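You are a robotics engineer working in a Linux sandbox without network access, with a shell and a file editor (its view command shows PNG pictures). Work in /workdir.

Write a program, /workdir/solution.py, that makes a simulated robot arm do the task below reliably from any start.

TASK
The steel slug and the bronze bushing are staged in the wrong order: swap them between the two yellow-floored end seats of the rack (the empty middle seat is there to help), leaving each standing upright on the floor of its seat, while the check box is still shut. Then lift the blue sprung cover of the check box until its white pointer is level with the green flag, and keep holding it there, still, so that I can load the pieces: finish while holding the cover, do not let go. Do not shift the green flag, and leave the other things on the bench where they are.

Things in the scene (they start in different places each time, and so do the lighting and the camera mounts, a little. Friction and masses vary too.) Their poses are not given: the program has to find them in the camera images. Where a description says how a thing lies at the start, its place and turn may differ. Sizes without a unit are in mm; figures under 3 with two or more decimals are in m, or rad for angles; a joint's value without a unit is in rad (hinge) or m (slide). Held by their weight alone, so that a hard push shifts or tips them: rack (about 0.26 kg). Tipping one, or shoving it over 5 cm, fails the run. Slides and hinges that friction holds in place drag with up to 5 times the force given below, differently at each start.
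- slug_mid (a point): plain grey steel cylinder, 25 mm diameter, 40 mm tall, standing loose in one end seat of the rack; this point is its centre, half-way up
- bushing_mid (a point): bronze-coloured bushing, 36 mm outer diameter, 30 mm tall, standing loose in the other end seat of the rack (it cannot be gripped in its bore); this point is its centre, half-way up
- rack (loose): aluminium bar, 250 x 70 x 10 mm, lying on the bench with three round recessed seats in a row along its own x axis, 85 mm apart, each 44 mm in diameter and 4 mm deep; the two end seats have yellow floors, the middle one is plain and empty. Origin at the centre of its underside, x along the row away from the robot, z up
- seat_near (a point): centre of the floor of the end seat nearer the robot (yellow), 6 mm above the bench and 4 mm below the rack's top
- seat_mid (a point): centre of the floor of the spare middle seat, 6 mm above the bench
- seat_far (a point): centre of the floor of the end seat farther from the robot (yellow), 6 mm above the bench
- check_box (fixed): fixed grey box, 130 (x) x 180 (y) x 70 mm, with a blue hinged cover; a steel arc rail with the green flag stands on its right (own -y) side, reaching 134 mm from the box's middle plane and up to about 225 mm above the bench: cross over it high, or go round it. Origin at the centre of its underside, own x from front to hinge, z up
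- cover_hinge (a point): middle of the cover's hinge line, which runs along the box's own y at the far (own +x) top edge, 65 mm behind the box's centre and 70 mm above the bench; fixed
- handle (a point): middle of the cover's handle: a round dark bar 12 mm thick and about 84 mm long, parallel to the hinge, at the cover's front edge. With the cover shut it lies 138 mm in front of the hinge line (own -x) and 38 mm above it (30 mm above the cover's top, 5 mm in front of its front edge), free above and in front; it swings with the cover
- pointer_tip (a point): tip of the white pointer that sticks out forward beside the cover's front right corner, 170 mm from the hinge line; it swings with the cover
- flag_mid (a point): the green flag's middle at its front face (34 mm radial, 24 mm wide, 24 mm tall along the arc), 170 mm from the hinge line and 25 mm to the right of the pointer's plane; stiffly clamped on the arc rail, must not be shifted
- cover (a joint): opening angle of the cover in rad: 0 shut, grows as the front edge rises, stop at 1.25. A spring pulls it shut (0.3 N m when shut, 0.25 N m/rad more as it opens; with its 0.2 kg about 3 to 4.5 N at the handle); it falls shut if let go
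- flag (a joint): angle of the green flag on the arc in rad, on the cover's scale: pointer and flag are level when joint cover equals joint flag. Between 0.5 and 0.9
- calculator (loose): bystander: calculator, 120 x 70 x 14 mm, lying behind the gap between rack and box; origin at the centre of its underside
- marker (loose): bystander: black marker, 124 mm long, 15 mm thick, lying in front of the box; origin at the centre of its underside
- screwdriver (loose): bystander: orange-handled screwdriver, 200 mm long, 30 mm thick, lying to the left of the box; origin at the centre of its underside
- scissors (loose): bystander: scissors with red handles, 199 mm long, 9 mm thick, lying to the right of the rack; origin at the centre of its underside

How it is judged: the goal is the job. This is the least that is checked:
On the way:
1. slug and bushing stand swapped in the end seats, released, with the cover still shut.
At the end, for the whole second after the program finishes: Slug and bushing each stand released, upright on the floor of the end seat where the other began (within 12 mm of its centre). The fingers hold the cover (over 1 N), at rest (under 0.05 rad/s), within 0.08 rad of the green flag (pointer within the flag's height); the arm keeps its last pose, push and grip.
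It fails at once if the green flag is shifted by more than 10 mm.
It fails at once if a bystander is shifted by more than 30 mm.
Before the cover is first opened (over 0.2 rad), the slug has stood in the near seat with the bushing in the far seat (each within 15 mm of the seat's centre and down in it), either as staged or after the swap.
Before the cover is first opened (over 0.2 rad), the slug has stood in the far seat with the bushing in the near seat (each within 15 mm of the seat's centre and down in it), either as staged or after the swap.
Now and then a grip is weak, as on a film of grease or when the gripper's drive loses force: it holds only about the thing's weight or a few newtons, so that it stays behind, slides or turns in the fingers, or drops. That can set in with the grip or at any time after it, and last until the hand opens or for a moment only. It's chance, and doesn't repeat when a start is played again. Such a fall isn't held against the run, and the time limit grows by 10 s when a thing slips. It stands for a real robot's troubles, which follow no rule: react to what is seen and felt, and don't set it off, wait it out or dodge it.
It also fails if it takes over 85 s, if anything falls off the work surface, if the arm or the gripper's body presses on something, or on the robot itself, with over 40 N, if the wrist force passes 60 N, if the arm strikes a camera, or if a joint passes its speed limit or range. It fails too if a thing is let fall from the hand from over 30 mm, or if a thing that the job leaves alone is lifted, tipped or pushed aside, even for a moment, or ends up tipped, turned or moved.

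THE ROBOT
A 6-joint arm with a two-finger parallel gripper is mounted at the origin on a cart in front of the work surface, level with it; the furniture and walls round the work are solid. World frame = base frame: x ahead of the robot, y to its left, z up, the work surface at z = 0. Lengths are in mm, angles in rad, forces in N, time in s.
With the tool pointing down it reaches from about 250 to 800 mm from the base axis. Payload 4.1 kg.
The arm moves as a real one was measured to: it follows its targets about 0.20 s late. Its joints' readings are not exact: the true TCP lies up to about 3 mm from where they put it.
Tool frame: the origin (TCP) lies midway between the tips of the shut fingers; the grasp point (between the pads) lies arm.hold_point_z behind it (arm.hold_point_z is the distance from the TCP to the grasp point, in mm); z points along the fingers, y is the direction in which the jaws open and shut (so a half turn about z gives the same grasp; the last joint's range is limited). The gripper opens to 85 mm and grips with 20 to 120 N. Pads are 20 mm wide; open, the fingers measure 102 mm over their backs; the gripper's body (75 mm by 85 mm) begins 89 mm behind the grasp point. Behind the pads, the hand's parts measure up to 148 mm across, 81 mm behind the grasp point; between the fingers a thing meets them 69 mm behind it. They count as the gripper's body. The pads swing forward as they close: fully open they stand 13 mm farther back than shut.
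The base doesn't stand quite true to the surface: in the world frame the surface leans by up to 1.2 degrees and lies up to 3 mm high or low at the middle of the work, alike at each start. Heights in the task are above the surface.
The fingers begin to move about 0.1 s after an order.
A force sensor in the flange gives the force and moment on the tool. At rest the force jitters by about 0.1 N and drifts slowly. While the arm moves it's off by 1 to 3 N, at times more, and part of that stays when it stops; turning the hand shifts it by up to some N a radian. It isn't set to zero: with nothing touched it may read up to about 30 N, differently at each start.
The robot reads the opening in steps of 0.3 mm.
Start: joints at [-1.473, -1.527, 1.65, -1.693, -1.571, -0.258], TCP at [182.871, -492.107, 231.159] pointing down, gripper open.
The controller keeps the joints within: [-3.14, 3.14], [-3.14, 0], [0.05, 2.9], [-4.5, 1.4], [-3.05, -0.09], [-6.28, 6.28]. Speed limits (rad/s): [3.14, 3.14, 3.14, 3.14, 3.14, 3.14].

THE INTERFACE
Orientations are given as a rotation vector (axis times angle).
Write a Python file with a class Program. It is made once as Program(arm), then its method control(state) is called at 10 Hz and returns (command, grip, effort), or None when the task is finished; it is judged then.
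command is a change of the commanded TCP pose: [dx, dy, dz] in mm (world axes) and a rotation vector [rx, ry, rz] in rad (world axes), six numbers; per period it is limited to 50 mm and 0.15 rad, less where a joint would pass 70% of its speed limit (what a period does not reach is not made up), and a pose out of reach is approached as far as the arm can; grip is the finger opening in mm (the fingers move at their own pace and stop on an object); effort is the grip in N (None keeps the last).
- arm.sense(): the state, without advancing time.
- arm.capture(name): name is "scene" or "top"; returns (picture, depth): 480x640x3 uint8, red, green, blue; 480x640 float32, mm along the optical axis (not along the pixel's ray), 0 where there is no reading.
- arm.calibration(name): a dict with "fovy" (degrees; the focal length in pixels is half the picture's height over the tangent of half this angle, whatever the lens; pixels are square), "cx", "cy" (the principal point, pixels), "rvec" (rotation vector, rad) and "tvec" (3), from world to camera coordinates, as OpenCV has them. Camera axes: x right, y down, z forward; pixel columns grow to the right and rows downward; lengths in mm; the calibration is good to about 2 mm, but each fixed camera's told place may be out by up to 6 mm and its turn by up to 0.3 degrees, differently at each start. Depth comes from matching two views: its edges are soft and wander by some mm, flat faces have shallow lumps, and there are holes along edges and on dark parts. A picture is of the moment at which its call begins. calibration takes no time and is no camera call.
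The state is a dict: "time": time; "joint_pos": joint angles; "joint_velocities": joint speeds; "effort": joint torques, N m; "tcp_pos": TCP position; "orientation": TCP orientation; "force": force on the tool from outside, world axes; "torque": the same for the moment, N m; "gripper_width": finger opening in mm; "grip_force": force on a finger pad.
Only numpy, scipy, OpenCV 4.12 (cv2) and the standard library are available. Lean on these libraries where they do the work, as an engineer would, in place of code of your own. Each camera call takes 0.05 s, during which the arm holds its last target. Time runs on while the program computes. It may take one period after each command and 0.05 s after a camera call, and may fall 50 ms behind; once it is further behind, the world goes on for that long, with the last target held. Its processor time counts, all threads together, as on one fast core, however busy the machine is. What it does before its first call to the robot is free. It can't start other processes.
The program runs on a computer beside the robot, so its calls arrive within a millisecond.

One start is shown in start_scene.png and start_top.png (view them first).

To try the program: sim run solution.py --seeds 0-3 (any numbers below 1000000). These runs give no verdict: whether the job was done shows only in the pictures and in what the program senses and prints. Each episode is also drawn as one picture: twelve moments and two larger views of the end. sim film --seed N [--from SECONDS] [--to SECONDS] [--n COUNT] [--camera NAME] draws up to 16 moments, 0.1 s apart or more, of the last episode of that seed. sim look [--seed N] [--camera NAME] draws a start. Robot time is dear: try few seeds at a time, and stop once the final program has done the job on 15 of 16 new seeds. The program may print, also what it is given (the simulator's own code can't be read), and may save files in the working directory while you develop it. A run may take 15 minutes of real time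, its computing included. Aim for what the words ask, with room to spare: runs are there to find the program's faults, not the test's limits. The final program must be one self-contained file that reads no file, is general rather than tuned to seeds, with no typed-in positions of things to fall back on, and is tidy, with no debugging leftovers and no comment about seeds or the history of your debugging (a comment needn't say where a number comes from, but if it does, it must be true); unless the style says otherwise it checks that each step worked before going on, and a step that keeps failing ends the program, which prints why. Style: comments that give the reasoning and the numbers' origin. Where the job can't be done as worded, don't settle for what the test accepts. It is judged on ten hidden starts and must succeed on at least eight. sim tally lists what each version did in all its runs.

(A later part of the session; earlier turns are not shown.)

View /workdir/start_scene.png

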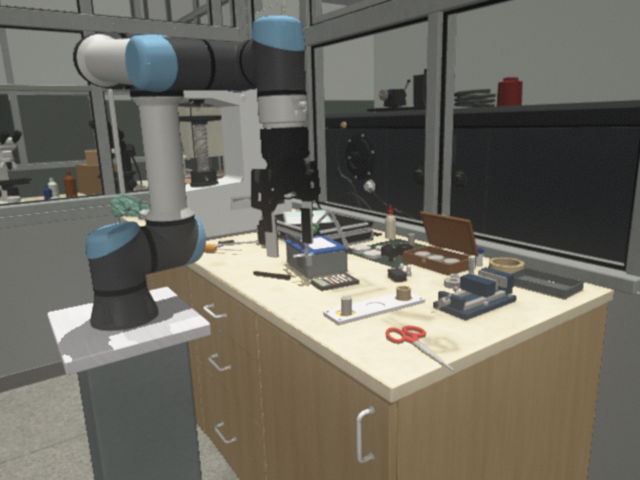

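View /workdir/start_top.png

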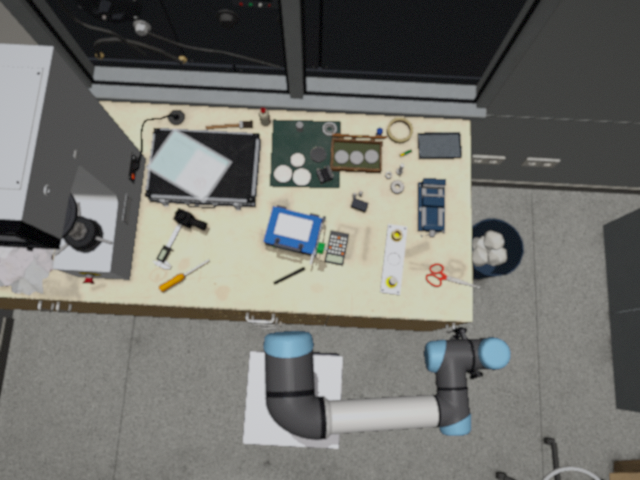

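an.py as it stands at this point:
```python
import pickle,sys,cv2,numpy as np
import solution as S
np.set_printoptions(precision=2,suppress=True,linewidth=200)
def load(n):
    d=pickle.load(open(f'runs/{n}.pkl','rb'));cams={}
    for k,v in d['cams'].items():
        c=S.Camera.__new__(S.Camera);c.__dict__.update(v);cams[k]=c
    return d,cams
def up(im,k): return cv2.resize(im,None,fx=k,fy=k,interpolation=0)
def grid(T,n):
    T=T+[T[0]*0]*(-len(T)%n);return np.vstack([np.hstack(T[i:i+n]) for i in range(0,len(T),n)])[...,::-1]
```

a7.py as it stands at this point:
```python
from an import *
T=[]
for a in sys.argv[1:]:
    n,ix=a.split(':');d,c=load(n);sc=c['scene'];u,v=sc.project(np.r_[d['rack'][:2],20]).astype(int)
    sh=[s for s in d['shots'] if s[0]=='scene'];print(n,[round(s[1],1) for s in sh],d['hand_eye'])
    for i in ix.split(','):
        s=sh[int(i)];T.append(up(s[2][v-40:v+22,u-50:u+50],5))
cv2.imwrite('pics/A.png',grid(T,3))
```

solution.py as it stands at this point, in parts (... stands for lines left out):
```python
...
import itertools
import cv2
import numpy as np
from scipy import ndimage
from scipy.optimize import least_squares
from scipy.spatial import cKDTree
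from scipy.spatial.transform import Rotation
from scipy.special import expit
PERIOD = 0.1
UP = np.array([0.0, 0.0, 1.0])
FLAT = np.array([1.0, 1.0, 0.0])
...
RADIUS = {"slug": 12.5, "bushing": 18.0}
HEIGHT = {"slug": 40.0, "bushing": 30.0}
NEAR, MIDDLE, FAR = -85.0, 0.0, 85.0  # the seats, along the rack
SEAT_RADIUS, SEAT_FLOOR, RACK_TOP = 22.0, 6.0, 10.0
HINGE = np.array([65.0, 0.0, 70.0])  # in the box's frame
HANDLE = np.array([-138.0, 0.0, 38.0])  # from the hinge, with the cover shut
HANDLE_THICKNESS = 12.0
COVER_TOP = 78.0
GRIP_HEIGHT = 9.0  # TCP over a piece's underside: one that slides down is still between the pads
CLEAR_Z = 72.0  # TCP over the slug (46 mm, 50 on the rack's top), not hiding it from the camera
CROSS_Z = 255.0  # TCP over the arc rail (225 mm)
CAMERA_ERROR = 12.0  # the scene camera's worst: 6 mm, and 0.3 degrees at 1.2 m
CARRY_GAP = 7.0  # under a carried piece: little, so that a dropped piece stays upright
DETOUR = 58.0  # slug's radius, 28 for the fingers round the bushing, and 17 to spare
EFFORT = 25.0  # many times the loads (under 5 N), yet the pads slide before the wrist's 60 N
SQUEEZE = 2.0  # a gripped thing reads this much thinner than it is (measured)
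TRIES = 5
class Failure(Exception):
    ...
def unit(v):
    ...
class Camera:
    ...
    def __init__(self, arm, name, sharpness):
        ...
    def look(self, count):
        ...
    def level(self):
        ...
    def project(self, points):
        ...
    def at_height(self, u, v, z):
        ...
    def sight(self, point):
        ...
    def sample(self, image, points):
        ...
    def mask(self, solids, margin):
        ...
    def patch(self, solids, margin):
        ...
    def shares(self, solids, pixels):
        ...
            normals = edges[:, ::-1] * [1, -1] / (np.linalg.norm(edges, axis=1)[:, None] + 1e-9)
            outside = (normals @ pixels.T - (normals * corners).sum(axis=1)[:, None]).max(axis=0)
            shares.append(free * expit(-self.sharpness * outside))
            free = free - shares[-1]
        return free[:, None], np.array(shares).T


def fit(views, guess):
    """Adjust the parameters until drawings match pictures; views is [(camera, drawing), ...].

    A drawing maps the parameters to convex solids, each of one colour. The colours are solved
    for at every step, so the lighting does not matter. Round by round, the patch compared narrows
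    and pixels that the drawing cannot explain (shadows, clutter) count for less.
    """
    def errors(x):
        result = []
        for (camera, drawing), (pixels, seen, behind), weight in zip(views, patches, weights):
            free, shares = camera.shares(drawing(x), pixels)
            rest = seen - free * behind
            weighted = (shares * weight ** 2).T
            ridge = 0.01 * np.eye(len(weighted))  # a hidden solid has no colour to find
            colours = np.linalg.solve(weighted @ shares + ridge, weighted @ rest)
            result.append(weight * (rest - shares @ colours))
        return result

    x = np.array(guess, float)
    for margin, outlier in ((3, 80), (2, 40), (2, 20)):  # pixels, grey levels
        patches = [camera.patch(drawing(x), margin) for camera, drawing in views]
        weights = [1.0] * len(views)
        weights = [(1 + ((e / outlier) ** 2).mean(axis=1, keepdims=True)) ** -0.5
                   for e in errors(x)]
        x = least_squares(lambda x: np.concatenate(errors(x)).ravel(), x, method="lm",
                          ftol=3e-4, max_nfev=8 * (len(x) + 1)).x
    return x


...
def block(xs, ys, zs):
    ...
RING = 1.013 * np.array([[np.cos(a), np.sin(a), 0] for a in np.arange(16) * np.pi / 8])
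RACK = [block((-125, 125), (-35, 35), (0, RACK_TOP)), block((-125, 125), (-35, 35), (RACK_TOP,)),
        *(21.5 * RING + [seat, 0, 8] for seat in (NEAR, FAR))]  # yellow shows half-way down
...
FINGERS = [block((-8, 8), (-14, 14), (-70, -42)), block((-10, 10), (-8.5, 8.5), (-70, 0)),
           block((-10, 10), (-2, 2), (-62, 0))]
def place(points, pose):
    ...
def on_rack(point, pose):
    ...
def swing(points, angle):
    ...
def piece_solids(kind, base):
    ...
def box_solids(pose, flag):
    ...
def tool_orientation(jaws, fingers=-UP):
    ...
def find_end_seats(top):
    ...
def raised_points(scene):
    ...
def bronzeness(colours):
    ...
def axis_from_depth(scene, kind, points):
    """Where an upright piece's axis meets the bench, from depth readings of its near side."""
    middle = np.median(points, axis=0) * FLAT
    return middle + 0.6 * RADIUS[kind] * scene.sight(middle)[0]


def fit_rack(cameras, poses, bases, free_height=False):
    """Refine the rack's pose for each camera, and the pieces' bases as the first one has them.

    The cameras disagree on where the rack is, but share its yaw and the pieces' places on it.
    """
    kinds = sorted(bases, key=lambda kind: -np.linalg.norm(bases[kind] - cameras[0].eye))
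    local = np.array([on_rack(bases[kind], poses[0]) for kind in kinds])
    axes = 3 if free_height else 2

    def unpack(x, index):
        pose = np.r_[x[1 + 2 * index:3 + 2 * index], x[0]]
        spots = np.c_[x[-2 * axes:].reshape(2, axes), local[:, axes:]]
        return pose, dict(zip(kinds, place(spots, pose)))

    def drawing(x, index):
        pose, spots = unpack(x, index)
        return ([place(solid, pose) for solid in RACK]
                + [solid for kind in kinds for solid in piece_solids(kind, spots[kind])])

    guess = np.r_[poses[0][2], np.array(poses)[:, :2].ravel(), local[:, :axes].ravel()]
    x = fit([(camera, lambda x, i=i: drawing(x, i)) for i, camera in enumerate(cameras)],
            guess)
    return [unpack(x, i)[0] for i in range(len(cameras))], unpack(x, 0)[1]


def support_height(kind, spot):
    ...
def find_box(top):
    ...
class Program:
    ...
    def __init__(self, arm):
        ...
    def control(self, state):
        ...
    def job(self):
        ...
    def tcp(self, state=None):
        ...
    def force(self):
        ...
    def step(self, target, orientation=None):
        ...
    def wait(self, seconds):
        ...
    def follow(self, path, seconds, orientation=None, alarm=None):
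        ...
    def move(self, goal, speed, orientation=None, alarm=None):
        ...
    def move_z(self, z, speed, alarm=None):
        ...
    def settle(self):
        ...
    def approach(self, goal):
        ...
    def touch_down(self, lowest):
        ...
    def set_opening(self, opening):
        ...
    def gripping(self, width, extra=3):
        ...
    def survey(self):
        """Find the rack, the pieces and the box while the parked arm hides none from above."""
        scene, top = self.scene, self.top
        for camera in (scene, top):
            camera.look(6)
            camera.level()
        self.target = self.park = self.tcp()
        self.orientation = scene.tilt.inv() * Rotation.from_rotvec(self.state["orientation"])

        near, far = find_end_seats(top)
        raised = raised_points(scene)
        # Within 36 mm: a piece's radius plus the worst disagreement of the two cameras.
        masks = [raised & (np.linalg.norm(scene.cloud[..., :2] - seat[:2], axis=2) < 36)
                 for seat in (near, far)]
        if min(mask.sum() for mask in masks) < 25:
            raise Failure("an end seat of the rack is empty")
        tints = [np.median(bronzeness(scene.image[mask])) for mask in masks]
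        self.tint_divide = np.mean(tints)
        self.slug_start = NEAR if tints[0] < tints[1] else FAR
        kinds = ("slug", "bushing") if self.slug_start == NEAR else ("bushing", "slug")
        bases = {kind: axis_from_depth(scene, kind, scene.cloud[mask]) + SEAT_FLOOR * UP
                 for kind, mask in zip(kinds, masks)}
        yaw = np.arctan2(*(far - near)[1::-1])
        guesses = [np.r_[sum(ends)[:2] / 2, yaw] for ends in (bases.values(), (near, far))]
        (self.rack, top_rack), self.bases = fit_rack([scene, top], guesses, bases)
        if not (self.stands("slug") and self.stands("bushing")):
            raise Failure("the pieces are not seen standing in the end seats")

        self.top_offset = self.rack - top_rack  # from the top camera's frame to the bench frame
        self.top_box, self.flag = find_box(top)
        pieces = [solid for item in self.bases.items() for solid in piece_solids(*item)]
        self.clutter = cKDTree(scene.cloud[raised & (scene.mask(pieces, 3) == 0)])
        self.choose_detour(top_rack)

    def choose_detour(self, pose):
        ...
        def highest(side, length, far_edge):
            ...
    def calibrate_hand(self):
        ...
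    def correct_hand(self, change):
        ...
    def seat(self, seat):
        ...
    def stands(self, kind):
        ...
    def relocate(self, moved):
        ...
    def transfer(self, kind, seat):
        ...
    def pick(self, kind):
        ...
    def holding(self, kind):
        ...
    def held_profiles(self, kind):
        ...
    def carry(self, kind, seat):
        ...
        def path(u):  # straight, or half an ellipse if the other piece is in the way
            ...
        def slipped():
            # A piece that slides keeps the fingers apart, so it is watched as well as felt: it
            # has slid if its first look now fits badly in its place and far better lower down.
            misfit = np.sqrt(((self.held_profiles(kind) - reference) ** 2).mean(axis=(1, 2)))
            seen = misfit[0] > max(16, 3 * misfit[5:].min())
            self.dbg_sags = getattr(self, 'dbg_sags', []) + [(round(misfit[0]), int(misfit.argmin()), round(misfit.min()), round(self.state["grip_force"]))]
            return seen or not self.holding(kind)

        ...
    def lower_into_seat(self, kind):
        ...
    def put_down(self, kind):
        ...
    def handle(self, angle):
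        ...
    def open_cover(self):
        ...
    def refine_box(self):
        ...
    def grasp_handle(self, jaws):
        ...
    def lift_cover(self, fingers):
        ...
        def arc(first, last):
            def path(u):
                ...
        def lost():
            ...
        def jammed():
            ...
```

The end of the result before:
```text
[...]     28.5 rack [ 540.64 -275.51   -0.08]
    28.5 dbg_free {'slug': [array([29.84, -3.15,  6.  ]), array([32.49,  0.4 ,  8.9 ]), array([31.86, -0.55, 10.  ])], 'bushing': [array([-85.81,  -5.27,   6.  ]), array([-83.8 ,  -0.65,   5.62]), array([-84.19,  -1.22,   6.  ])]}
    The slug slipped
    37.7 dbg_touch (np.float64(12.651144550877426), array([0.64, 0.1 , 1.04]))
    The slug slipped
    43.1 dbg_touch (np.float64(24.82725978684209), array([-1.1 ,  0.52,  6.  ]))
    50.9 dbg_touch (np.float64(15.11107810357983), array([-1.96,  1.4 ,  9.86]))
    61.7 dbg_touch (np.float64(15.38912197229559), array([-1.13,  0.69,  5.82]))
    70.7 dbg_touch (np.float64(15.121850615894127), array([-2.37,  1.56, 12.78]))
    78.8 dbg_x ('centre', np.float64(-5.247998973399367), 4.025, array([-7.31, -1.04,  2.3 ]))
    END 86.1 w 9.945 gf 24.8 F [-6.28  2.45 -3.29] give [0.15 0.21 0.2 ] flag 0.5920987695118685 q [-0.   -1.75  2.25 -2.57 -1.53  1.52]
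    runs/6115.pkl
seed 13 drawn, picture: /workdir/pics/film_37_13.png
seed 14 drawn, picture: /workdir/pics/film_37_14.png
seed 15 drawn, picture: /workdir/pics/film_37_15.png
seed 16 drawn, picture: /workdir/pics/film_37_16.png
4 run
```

```bash
cd /workdir; python3 - <<'E'
from an import *
d,c=load(6115)
for lo,hi in((20,24.8),(32.5,37.8),(41,43.2)):
    print(' '.join('%.1f:z%.0f/w%.1f/g%.0f'%(l[0],l[1][2],l[3],l[4]) for l in d['log'] if lo<l[0]<hi));print()
E
sim film --seed 16 --from 20.5 --to 24.5 --n 4 >/dev/null; python3 a7.py 6115:3,4,5,6,7,-1
```

View /workdir/pics/A.png

```text
20.0:z43/w49.0/g0 20.1:z34/w49.0/g0 20.2:z26/w49.0/g0 20.3:z21/w49.0/g0 20.4:z18/w49.0/g0 20.5:z17/w49.0/g0 20.6:z16/w49.0/g0 20.7:z16/w49.0/g0 20.8:z16/w43.1/g0 20.9:z16/w37.0/g0 21.0:z16/w31.1/g2 21.1:z17/w27.8/g22 21.2:z17/w27.8/g22 21.3:z17/w27.8/g22 21.4:z17/w27.8/g22 21.5:z17/w27.8/g22 21.7:z17/w27.8/g22 21.8:z18/w26.3/g23 22.0:z21/w24.7/g24 22.1:z24/w24.7/g24 22.3:z25/w24.7/g24 22.4:z25/w24.7/g24 22.6:z25/w24.7/g24 22.7:z25/w24.7/g24 22.9:z25/w24.7/g24 23.0:z25/w24.7/g24 23.2:z26/w24.7/g24 23.3:z26/w24.7/g24 23.4:z26/w24.7/g24 23.5:z26/w24.7/g24 23.6:z26/w24.7/g24 23.7:z26/w24.7/g24 23.8:z26/w24.7/g24 23.9:z26/w24.7/g24 24.0:z26/w24.7/g24 24.1:z25/w24.7/g24 24.2:z25/w24.7/g24 24.3:z24/w24.7/g24 24.4:z23/w24.7/g24 24.5:z23/w24.7/g24 24.6:z22/w24.7/g24 24.7:z22/w25.0/g24

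32.5:z44/w49.0/g0 32.6:z36/w49.0/g0 32.7:z28/w49.0/g0 32.8:z23/w49.0/g0 32.9:z20/w49.0/g0 33.0:z19/w49.0/g0 33.1:z19/w49.0/g0 33.2:z19/w49.0/g0 33.3:z19/w43.1/g0 33.4:z19/w37.0/g0 33.5:z19/w30.9/g0 33.6:z19/w25.0/g0 33.7:z19/w23.0/g27 33.8:z19/w23.0/g27 33.9:z19/w23.0/g27 34.0:z19/w23.0/g27 34.2:z19/w23.0/g26 34.3:z20/w23.0/g26 34.5:z22/w23.0/g26 34.6:z25/w23.0/g26 34.8:z25/w23.0/g26 34.9:z26/w23.0/g26 35.1:z26/w24.2/g5 35.2:z26/w24.0/g8 35.3:z26/w24.0/g8 35.4:z26/w24.0/g8 35.5:z26/w24.0/g8 35.6:z26/w24.0/g8 35.7:z26/w24.0/g8 35.8:z25/w24.0/g8 35.9:z25/w24.0/g8 36.0:z24/w24.0/g9 36.1:z24/w24.0/g9 36.2:z23/w24.0/g9 36.3:z22/w24.0/g9 36.4:z22/w24.0/g9 36.5:z21/w24.0/g9 36.6:z20/w24.0/g8 36.7:z19/w24.0/g8 36.8:z19/w24.0/g8 36.9:z18/w24.0/g8 37.0:z17/w24.0/g8 37.1:z17/w24.2/g8 37.2:z16/w24.2/g8 37.3:z15/w24.2/g8 37.4:z15/w24.2/g8 37.5:z14/w24.2/g8 37.6:z13/w24.2/g8 37.7:z12/w24.2/g8

41.1:z19/w49.0/g0 41.2:z19/w49.0/g0 41.3:z19/w43.1/g0 41.4:z19/w37.0/g0 41.5:z19/w30.9/g0 41.6:z19/w25.0/g0 41.7:z19/w23.0/g27 41.8:z19/w23.0/g27 41.9:z19/w23.0/g27 42.0:z19/w23.0/g27 42.1:z19/w23.0/g26 42.3:z20/w23.0/g26 42.4:z22/w23.0/g26 42.6:z25/w24.0/g7 42.7:z25/w22.4/g32 42.8:z25/w22.4/g32 42.9:z25/w22.4/g32 43.0:z25/w22.4/g32 43.1:z25/w22.4/g32

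6115 [0.0, 3.6, 13.9, 16.2, 26.2, 28.5, 39.2, 44.5, 52.4, 63.2, 72.2, 75.0, 86.1] [ 1.36 -0.03 -1.02]
```

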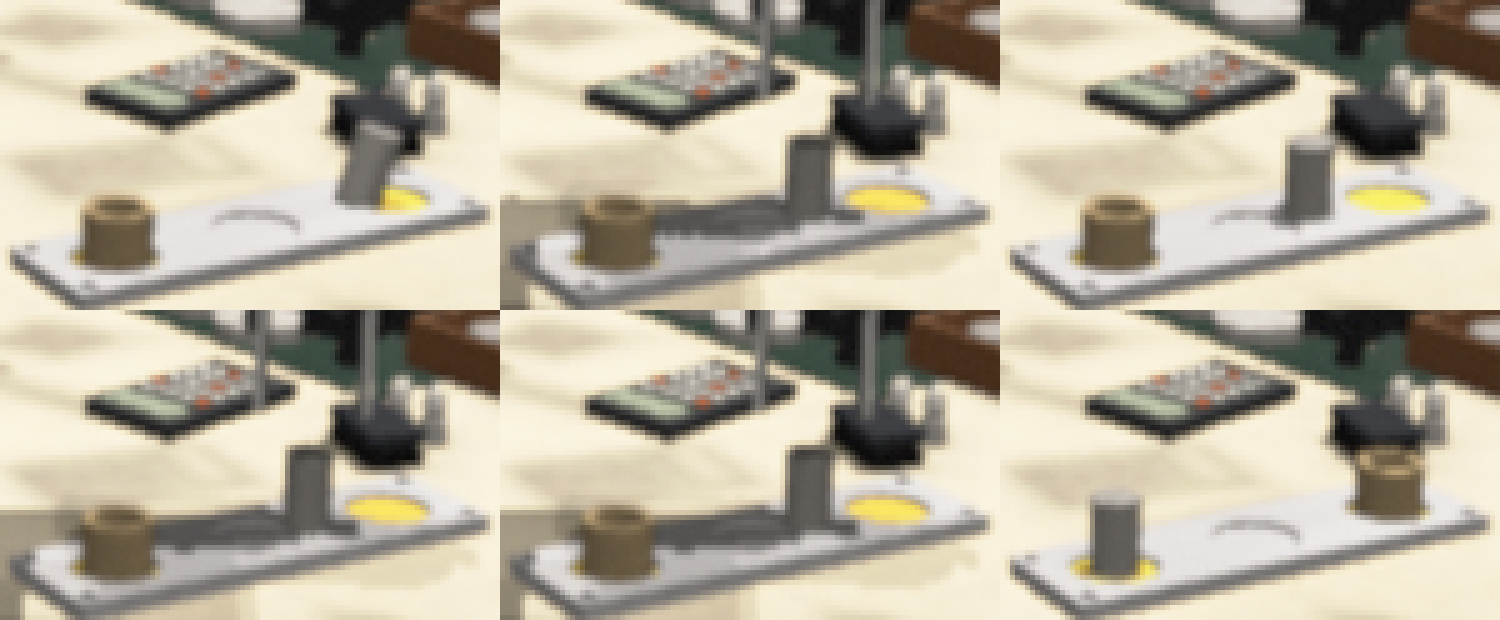

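```bash
cd /workdir; python3 - <<'E'
s=open('solution.py').read()
s=s.replace("seen = misfit[0] > max(16, 3 * misfit[5:].min())","seen = misfit[:4].min() > max(14, 3 * misfit[5:].min())").replace("TRIES = 5","TRIES = 6").replace("0.6 * RADIUS[kind] * scene.sight","0.8 * RADIUS[kind] * scene.sight")
open('solution.py','w').write(s)
s=open('inj.py').read()
import re
s=re.sub(r"s\.plan=\[.*","s.plan={2:r.integers(13,27)}",s)
open('inj.py','w').write(s)
E
cat solution.py devtail.py inj.py > dev.py; sim run dev.py --seeds 17-20 | grep -v -e hand_eye -e worst -e dbg_box
```

```text
seed 17: ran (59.93 s, 1.02 s of it while the program computed)
  peaks (forces smoothed over 0.04 s; joint_speed as a share of its limit): {'wrist_N': 20.25, 'joint_speed': 0.6}
  printed:
    0.0 rack [ 486.04 -232.17   -0.07]
    0.0 detour_floor 10.0
    6.2 dbg_touch (np.float64(7.320939744054559), array([-4.  ,  2.99, 15.3 ]))
    plan {2: np.int64(23)}
    14.1 dbg_touch (np.float64(15.372151668686296), array([-0.5 ,  0.71,  5.25]))
    inject bushing [-63.24 -37.36  26.02]
    The bushing slipped
    23.6 dbg_touch (np.float64(26.297501941192575), array([-0.82,  0.66,  6.19]))
    27.0 rack [ 486.69 -232.82   -0.06]
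    27.0 dbg_free {'slug': [array([ 1.35, -1.38,  6.  ]), array([-2.28, -0.92,  7.  ]), array([-1.56,  0.15,  6.  ])], 'bushing': [array([-79.57, -23.83,   6.  ]), array([-81.69, -24.41,   8.28]), array([-82.91, -26.54,  10.  ])]}
    35.3 dbg_touch (np.float64(15.378303500796797), array([-1.01,  0.65,  5.01]))
    44.1 dbg_touch (np.float64(15.365676470938013), array([-0.05,  0.24,  5.12]))
    END 58.4 w 9.945 gf 24.4 F [-6.87 -0.98 -1.85] give [-0.42 -0.04  0.2 ] flag 0.7673215518848261 q [ 0.14 -1.67  2.14 -2.54 -1.62  1.67]
    runs/2486.pkl
seed 18: ran (61.28 s, 2.02 s of it while the program computed)
  peaks (forces smoothed over 0.04 s; joint_speed as a share of its limit): {'wrist_N': 18.67, 'joint_speed': 0.57}
  printed:
    0.0 rack [ 439.29 -331.01   -0.21]
    0.0 detour_floor 10.0
    6.1 dbg_touch (np.float64(8.971431634615358), array([-2.15,  2.09,  9.47]))
    plan {2: np.int64(21)}
    14.1 dbg_touch (np.float64(15.110937223429586), array([-1.54,  1.71, 12.81]))
    inject bushing [-36.2  -51.49  26.02]
    The bushing slipped
    26.2 rack [ 439.43 -331.14   -0.21]
    26.2 dbg_free {'slug': [array([-0.36, -2.93,  6.  ]), array([-0.22, -0.94,  6.23]), array([-0.21, -0.89,  6.  ])], 'bushing': [array([-73.86, -58.03,   6.  ]), array([-76.2 , -59.71,  -1.76]), array([-77.36, -62.72,   0.  ])]}
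    36.0 dbg_touch (np.float64(21.012240612647744), array([-1.29,  2.73, 12.88]))
    44.8 dbg_touch (np.float64(15.3570827225735), array([0.19, 0.58, 5.25]))
    53.0 dbg_x ('centre', np.float64(-4.732011994236106), 8.105000000000004, array([-6.28, -0.6 ,  1.67]))
    END 59.8 w 9.945 gf 24.6 F [-7.18  2.02 -1.17] give [-0.03  0.28  0.44] flag 0.793251770802001 q [ 0.02 -1.73  2.17 -2.5  -1.53  1.5 ]
    runs/5502.pkl
seed 19: ran (71.01 s, 2.56 s of it while the program computed)
  peaks (forces smoothed over 0.04 s; joint_speed as a share of its limit): {'wrist_N': 25.0, 'joint_speed': 0.59}
  printed:
    0.0 rack [ 499.68 -279.32   -0.22]
    0.0 detour_floor 10.0
    5.5 dbg_touch (np.float64(12.620274449329992), array([-3.05,  1.74, 10.51]))
    plan {2: np.int64(14)}
    13.4 dbg_touch (np.float64(15.557224213563634), array([-0.71,  0.79,  7.63]))
    inject bushing [ 72.21 -27.3   25.8 ]
    The bushing slipped
    21.6 dbg_touch (np.float64(25.870830760460308), array([-1.12,  0.72,  7.45]))
    25.2 rack [ 499.78 -279.14   -0.21]
    25.2 dbg_free {'slug': [array([-0.64, -2.23,  6.  ]), array([0.76, 1.1 , 5.46]), array([ 0.15, -0.08,  6.  ])], 'bushing': [array([ 52.81, -44.33,   6.  ]), array([ 48.07, -50.74,  -1.75]), array([ 45.7 , -54.77,   5.  ])]}
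    The bushing slipped
    32.9 dbg_touch (np.float64(18.0226688301141), array([-0.62,  1.56,  7.8 ]))
    42.2 dbg_touch (np.float64(20.607642546941804), array([-1.02,  1.49,  7.46]))
    45.7 rack [ 500.19 -279.03   -0.21]
    45.7 dbg_free {'slug': [array([-0.77, -1.33,  6.  ]), array([0.49, 0.97, 5.58]), array([0.17, 0.35, 6.  ])], 'bushing': [array([-86.47,  -3.05,   6.  ]), array([-85.62,   0.68,   5.15]), array([-85.98,  -0.16,   6.  ])]}
    55.1 dbg_touch (np.float64(15.598725952112657), array([-0.13,  0.99,  7.49]))
    END 69.5 w 9.945 gf 24.4 F [-6.77  0.24 -1.02] give [-0.37 -0.06  0.47] flag 0.698014740668064 q [ 0.12 -1.65  2.14 -2.55 -1.64  1.7 ]
    runs/4389.pkl
seed 20: ran (3.26 s, 1.16 s of it while the program computed)
  peaks (forces smoothed over 0.04 s; joint_speed as a share of its limit): {'wrist_N': 0.03, 'joint_speed': 0.0}
  printed:
    Stopped at 0.0 s: the pieces are not seen standing in the end seats
    0.0 rack [ 542.73 -344.57    0.01]
    END 0.0 w 85.425 gf 0.0 F None give None flag None q [-1.47 -1.53  1.65 -1.69 -1.57 -0.26]
    runs/2489.pkl
seed 17 drawn, picture: /workdir/pics/film_41_17.png
seed 18 drawn, picture: /workdir/pics/film_41_18.png
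seed 19 drawn, picture: /workdir/pics/film_41_19.png
4 run
```

```bash
cd /workdir; cat > a10.py <<'E'
from an import *
from solution import *
import glob
for f in sorted(glob.glob('runs/*.pkl')):
    n=f[5:-4];d,c=load(n);sc=c['scene']
    if len(sys.argv)>1 and n not in sys.argv: continue
    s=[s for s in d['shots'] if s[0]=='scene'][-1];cl=s[3].astype('f4');out=[]
    for kind,base in d['bases'].items():
        along,across=sc.sight(base)
        side=base-RADIUS[kind]*along+np.linspace(8,HEIGHT[kind]-4,8)[:,None,None]*UP+np.linspace(-5,5,5)[:,None]*across
        u,v=np.rint(sc.project(side)).astype(int).transpose(2,0,1);e=np.linalg.norm(cl[v,u]-side,axis=2)
        out+=[kind,on_rack(base,d['rack']),float((e<13).mean()),round(float(np.median(e)),1)]
        if len(sys.argv)>1:print(e.round())
    print(n,*out)
E
python3 a10.py; python3 a10.py 2489; python3 a7.py 2489:0 4389:4,6,-1 5502:4,-1
```

View /workdir/pics/A.png

```text
1698 slug [85.85  4.66  6.  ] 1.0 3.0 bushing [-85.38  -0.41   6.  ] 1.0 1.8
1802 bushing [-84.9    0.31   6.  ] 1.0 2.6 slug [82.82 -0.2   6.  ] 0.975 2.2
2486 bushing [-85.  -0.   6.] 1.0 1.9 slug [85.  0.  6.] 1.0 3.1
2489 bushing [81.22 -2.3   6.  ] 1.0 2.9 slug [-71.    16.91   6.  ] 0.125 23.8
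2603 slug [-85.   0.   6.] 1.0 1.4 bushing [85.  0.  6.] 1.0 1.4
3119 slug [-85.   0.   6.] 1.0 1.7 bushing [85. -0.  6.] 1.0 1.6
3448 slug [-85.   0.   6.] 1.0 2.4 bushing [85. -0.  6.] 1.0 4.6
3622 bushing [-85.   0.   6.] 1.0 1.9 slug [85. -0.  6.] 1.0 2.8
3683 slug [-85.   0.   6.] 1.0 2.2 bushing [85. -0.  6.] 1.0 1.9
4163 bushing [-84.99   0.22   6.  ] 1.0 1.4 slug [85. -0.  6.] 1.0 4.4
4363 slug [-85.  -0.   6.] 1.0 2.3 bushing [85.  0.  6.] 1.0 3.4
4389 bushing [-85.98  -0.16   6.  ] 1.0 4.1 slug [85.  0.  6.] 1.0 2.6
5502 bushing [-85.  -0.   6.] 1.0 3.1 slug [85. -0.  6.] 1.0 3.5
5596 bushing [87.65  3.15  6.  ] 1.0 5.4 slug [-86.04  -0.07   6.  ] 1.0 7.1
5735 slug [-85.  -0.   6.] 1.0 1.9 bushing [85.  0.  6.] 1.0 1.4
6115 slug [-85.  -0.   6.] 1.0 2.0 bushing [85.  0.  6.] 1.0 2.5
6133 bushing [-85.46   0.45   6.  ] 1.0 2.1 slug [80.64 -3.89  6.  ] 1.0 1.9
6423 slug [87.83  3.16  6.  ] 1.0 2.4 bushing [-84.83   0.18   6.  ] 1.0 2.9
6617 bushing [-85.  -0.   6.] 1.0 1.8 slug [85.  0.  6.] 1.0 2.1
702 slug [87.17  0.47  6.  ] 1.0 1.7 bushing [-85.96   1.56   6.  ] 1.0 1.6
8632 bushing [-85.  -0.   6.] 1.0 1.8 slug [85.  0.  6.] 1.0 2.1
[[7. 2. 2. 2. 2.]
 [4. 1. 1. 4. 4.]
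 [2. 3. 1. 5. 5.]
 [3. 3. 2. 5. 3.]
 [3. 2. 2. 1. 6.]
 [1. 7. 3. 1. 4.]
 [3. 6. 3. 2. 2.]
 [7. 1. 4. 4. 5.]]
[[24. 25. 26. 28. 22.]
 [24. 25. 22. 27. 24.]
 [25. 23. 25. 26. 22.]
 [23. 25. 25. 27. 24.]
 [24. 22. 26. 23. 20.]
 [25. 25. 21. 24. 24.]
 [22. 24. 23. 18. 16.]
 [ 9. 11.  9.  6.  9.]]
2489 bushing [81.22 -2.3   6.  ] 1.0 2.9 slug [-71.    16.91   6.  ] 0.125 23.8
2489 [0.0, 0.0] [0. 0. 0.]
4389 [0.0, 3.7, 14.9, 23.0, 25.2, 34.4, 43.7, 45.7, 56.6, 59.8, 69.5] [-4.36  6.13 -6.62]
5502 [0.0, 3.8, 15.6, 24.5, 26.2, 37.5, 46.3, 49.5, 59.8] [ 2.83 -2.63 -2.97]
```

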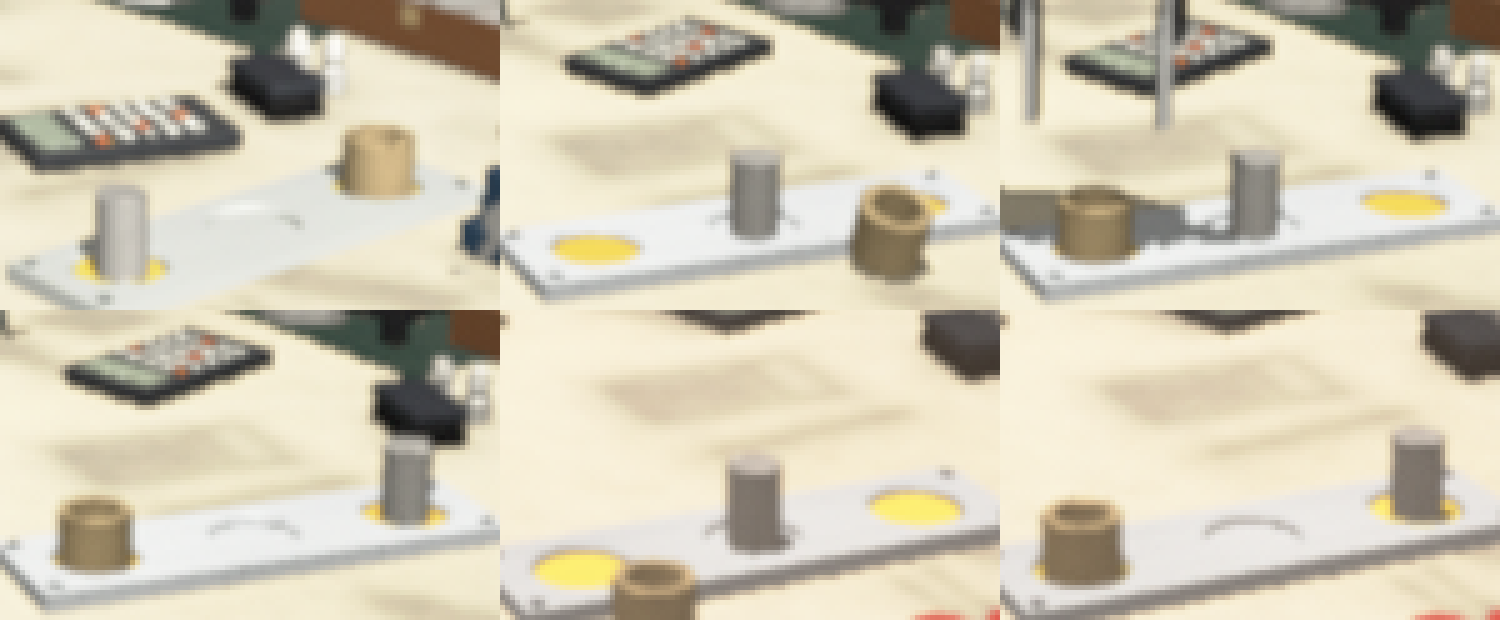

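```bash
cd /workdir; cp solution.py old.py; python3 - <<'E'
s=open('solution.py').read()
def rep(a,b):
    global s
    assert a in s,a
    s=s.replace(a,b)
rep("def fit(views, guess):","def fit(views, guess, anchor=0.0):")
rep("(shadows, clutter) count for less.\n","(shadows, clutter) count for less.\n    anchor is the cost, in grey levels for each unit, of taking a parameter away from its guess.\n")
rep("""        x = least_squares(lambda x: np.concatenate(errors(x)).ravel(), x, method="lm",
                          ftol=3e-4, max_nfev=8 * (len(x) + 1)).x""","""        x = least_squares(lambda x: np.r_[np.concatenate(errors(x)).ravel(), anchor * (x - guess)],
                          x, method="lm", ftol=3e-4, max_nfev=8 * (len(x) + 1)).x""")
rep("""    x = fit([(camera, lambda x, i=i: drawing(x, i)) for i, camera in enumerate(cameras)],
            guess)""","""    # Too weak to matter against clear edges, the anchor holds a piece that flat light washes out.
    anchor = np.r_[np.zeros(1 + 2 * len(cameras)), np.full(2 * axes, 35.0)]
    views = [(camera, lambda x, i=i: drawing(x, i)) for i, camera in enumerate(cameras)]
    x = fit(views, guess, anchor)""")
i=s.index("        bases = {kind: axis_from_depth(scene, kind, scene.cloud[mask])");j=s.index("        (self.rack, top_rack), self.bases")
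s=s[:i]+'''        axes = [axis_from_depth(scene, kind, scene.cloud[mask]) for kind, mask in zip(kinds, masks)]
        yaw = np.arctan2(*(far - near)[1::-1])
        guesses = [np.r_[np.mean(ends, axis=0)[:2], yaw] for ends in (axes, (near, far))]
        bases = {kind: place([seat, 0, SEAT_FLOOR], guesses[0])
                 for kind, seat in zip(kinds, (NEAR, FAR))}
'''+s[j:]
open('solution.py','w').write(s)
E
cat > a11.py <<'E'
from an import *
import solution,old,glob,time
T=[]
for f in sorted(glob.glob('runs/*.pkl')):
    n=f[5:-4];d,c=load(n);out=[]
    for M in (old,solution):
        p=M.Program.__new__(M.Program);p.hand_eye=np.zeros(3);p.state={'tcp_pos':np.zeros(3),'orientation':np.zeros(3)}
        for name in c:
            cam=M.Camera.__new__(M.Camera);cam.__dict__.update(vars(c[name]));s=[s for s in d['shots'] if s[0]==name][0]
            cam.image=s[2].astype('f4');cam.cloud=s[3].astype('f4');cam.valid=s[4];cam.level();cam.rotation=c[name].rotation;cam.eye=c[name].eye
            v,u=np.mgrid[:480,:640];cam.rays=(np.dstack([u-cam.centre[0],v-cam.centre[1],np.full(u.shape,cam.focal)])/cam.focal).astype('f4')
            cam.look=lambda n:0;cam.level=lambda:0;setattr(p,name,cam)
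        t=time.process_time()
        try:p.survey()
        except Exception as e:print(e)
        out.append(np.r_[p.rack[:2],p.rack[2]*100,M.on_rack(p.bases['slug'],p.rack)[:2],M.on_rack(p.bases['bushing'],p.rack)[:2]])
    print(n,out[1],out[1]-out[0],p.detour_side,round(p.detour_floor),round(time.process_time()-t,1))
    if n in('2489','5596','3448'):
      for cam,off in((p.scene,0*p.rack),(p.top,p.top_offset)):
        r=p.rack-off;u,v=cam.project(np.r_[r[:2],20]).astype(int);im=up(cam.image[v-40:v+40,u-50:u+50].astype('u1'),8)
        for s in [S.place(q,r) for q in S.RACK]+[s for k in p.bases for s in S.piece_solids(k,p.bases[k]-off*S.FLAT)]:
                cv2.polylines(im,[cv2.convexHull(((cam.project(s)-[u-50,v-40]+.5)*8).astype('i4'))],True,(255,0,0))
        T.append(im)
cv2.imwrite('pics/A.png',grid(T,2))
E
OMP_NUM_THREADS=1 OPENBLAS_NUM_THREADS=1 python3 a11.py
```

View /workdir/pics/A.png

```text
1698 [ 477.12 -172.64  -17.96   85.32    3.09  -85.28   -0.13] [-0.01  0.15  0.27 -0.57 -1.58  0.07  0.18] -1 10 1.0
1802 [ 501.64 -141.97   14.22  -83.51    0.3    83.91    1.5 ] [-0.02  0.05  0.08 -0.49 -0.48 -0.14 -0.39] -1 10 0.6
2486 [ 486.04 -232.24   -6.79  -86.     -0.82   86.     -1.04] [-0.   -0.06 -0.04  0.3   0.54 -0.01  0.18] -1 10 0.5
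the pieces are not seen standing in the end seats
2489 [ 542.55 -343.89    0.21  -84.41   -0.11   82.72   -1.42] [ -0.17   0.67  -0.46 -13.41 -17.01   1.5    0.88] 1 10 0.7
2603 [ 448.   -247.31  -20.67   86.16    0.32  -84.61    0.29] [ 0.04 -0.   -0.01 -0.17 -0.2  -0.09 -0.13] -1 10 0.5
3119 [ 503.33 -234.19  -12.14   87.26    2.36  -86.68    1.9 ] [-0.    0.06 -0.   -0.9  -1.33 -0.07 -0.37] -1 10 0.5
3448 [ 474.63 -160.66  -19.72   83.66    1.01  -85.79   -0.01] [-0.12  0.11 -0.13 -0.1  -0.65 -0.18 -1.4 ] -1 10 0.5
3622 [ 497.28 -107.17  -11.08  -85.85    1.25   83.25    2.2 ] [-0.07  0.1   0.07 -0.13 -0.61 -0.03 -0.54] 1 10 0.5
3683 [ 531.07 -312.    -24.19   85.22    1.67  -84.39    1.82] [ 0.04  0.06 -0.02 -0.37 -0.66 -0.17 -0.39] -1 10 0.5
4163 [ 506.45 -342.78   18.37  -83.78    0.64   84.96    0.37] [ 0.03  0.03  0.01 -0.53 -0.42 -0.35 -0.27] -1 10 0.6
4363 [ 519.14 -178.06   22.65   85.87   -0.89  -85.38    0.75] [ 0.04 -0.   -0.11 -0.14  0.12 -0.09 -0.22] -1 10 0.6
4389 [ 499.61 -279.19  -22.04  -85.84    1.61   84.93    2.71] [-0.06  0.14  0.14 -0.11 -0.57 -0.28 -0.96] -1 10 0.5
5502 [ 439.34 -331.03  -21.42  -83.35    0.3    85.32   -0.73] [ 0.05 -0.02 -0.03 -0.2  -0.26 -0.04  0.06] -1 10 0.9
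5596 [ 442.07 -249.55  -24.53  -85.96    0.33   86.86    1.55] [ 0.08  0.02  0.29  0.09  0.41 -0.75 -1.55] -1 10 0.8
5735 [ 526.13 -291.32    4.41   85.42   -1.15  -86.61   -0.01] [-0.04 -0.02 -0.02 -0.03  0.18  0.16  0.09] -1 10 0.6
6115 [ 540.38 -275.47   -8.05   83.42    1.7   -84.32   -0.96] [-0.02  0.02  0.09  0.14 -0.33  0.01  0.21] -1 10 0.8
6133 [ 497.31 -121.83  -23.99  -84.74   -0.72   84.89    3.14] [ 0.01  0.1   0.35 -0.01  0.21 -0.59 -1.99] -1 10 0.9
6423 [ 452.51 -281.85  -16.15   87.3     2.35  -84.9     0.21] [ 0.06  0.02  0.05 -0.58 -0.88 -0.11 -0.08] -1 10 0.6
6617 [ 491.84 -222.8    13.88  -83.22    2.29   86.12    1.84] [ 0.09  0.06 -0.02 -0.79 -0.77 -0.79 -0.61] -1 10 0.6
702 [ 497.21 -269.2   -13.92   86.91    0.26  -86.01    1.34] [ 0.02  0.02 -0.05 -0.26 -0.22 -0.08 -0.25] -1 10 0.5
8632 [ 496.73 -267.91   -6.34  -83.29    0.47   86.34   -1.1 ] [ 0.1  -0.03 -0.05 -0.41 -0.46 -0.31 -0.15] -1 10 0.7
```

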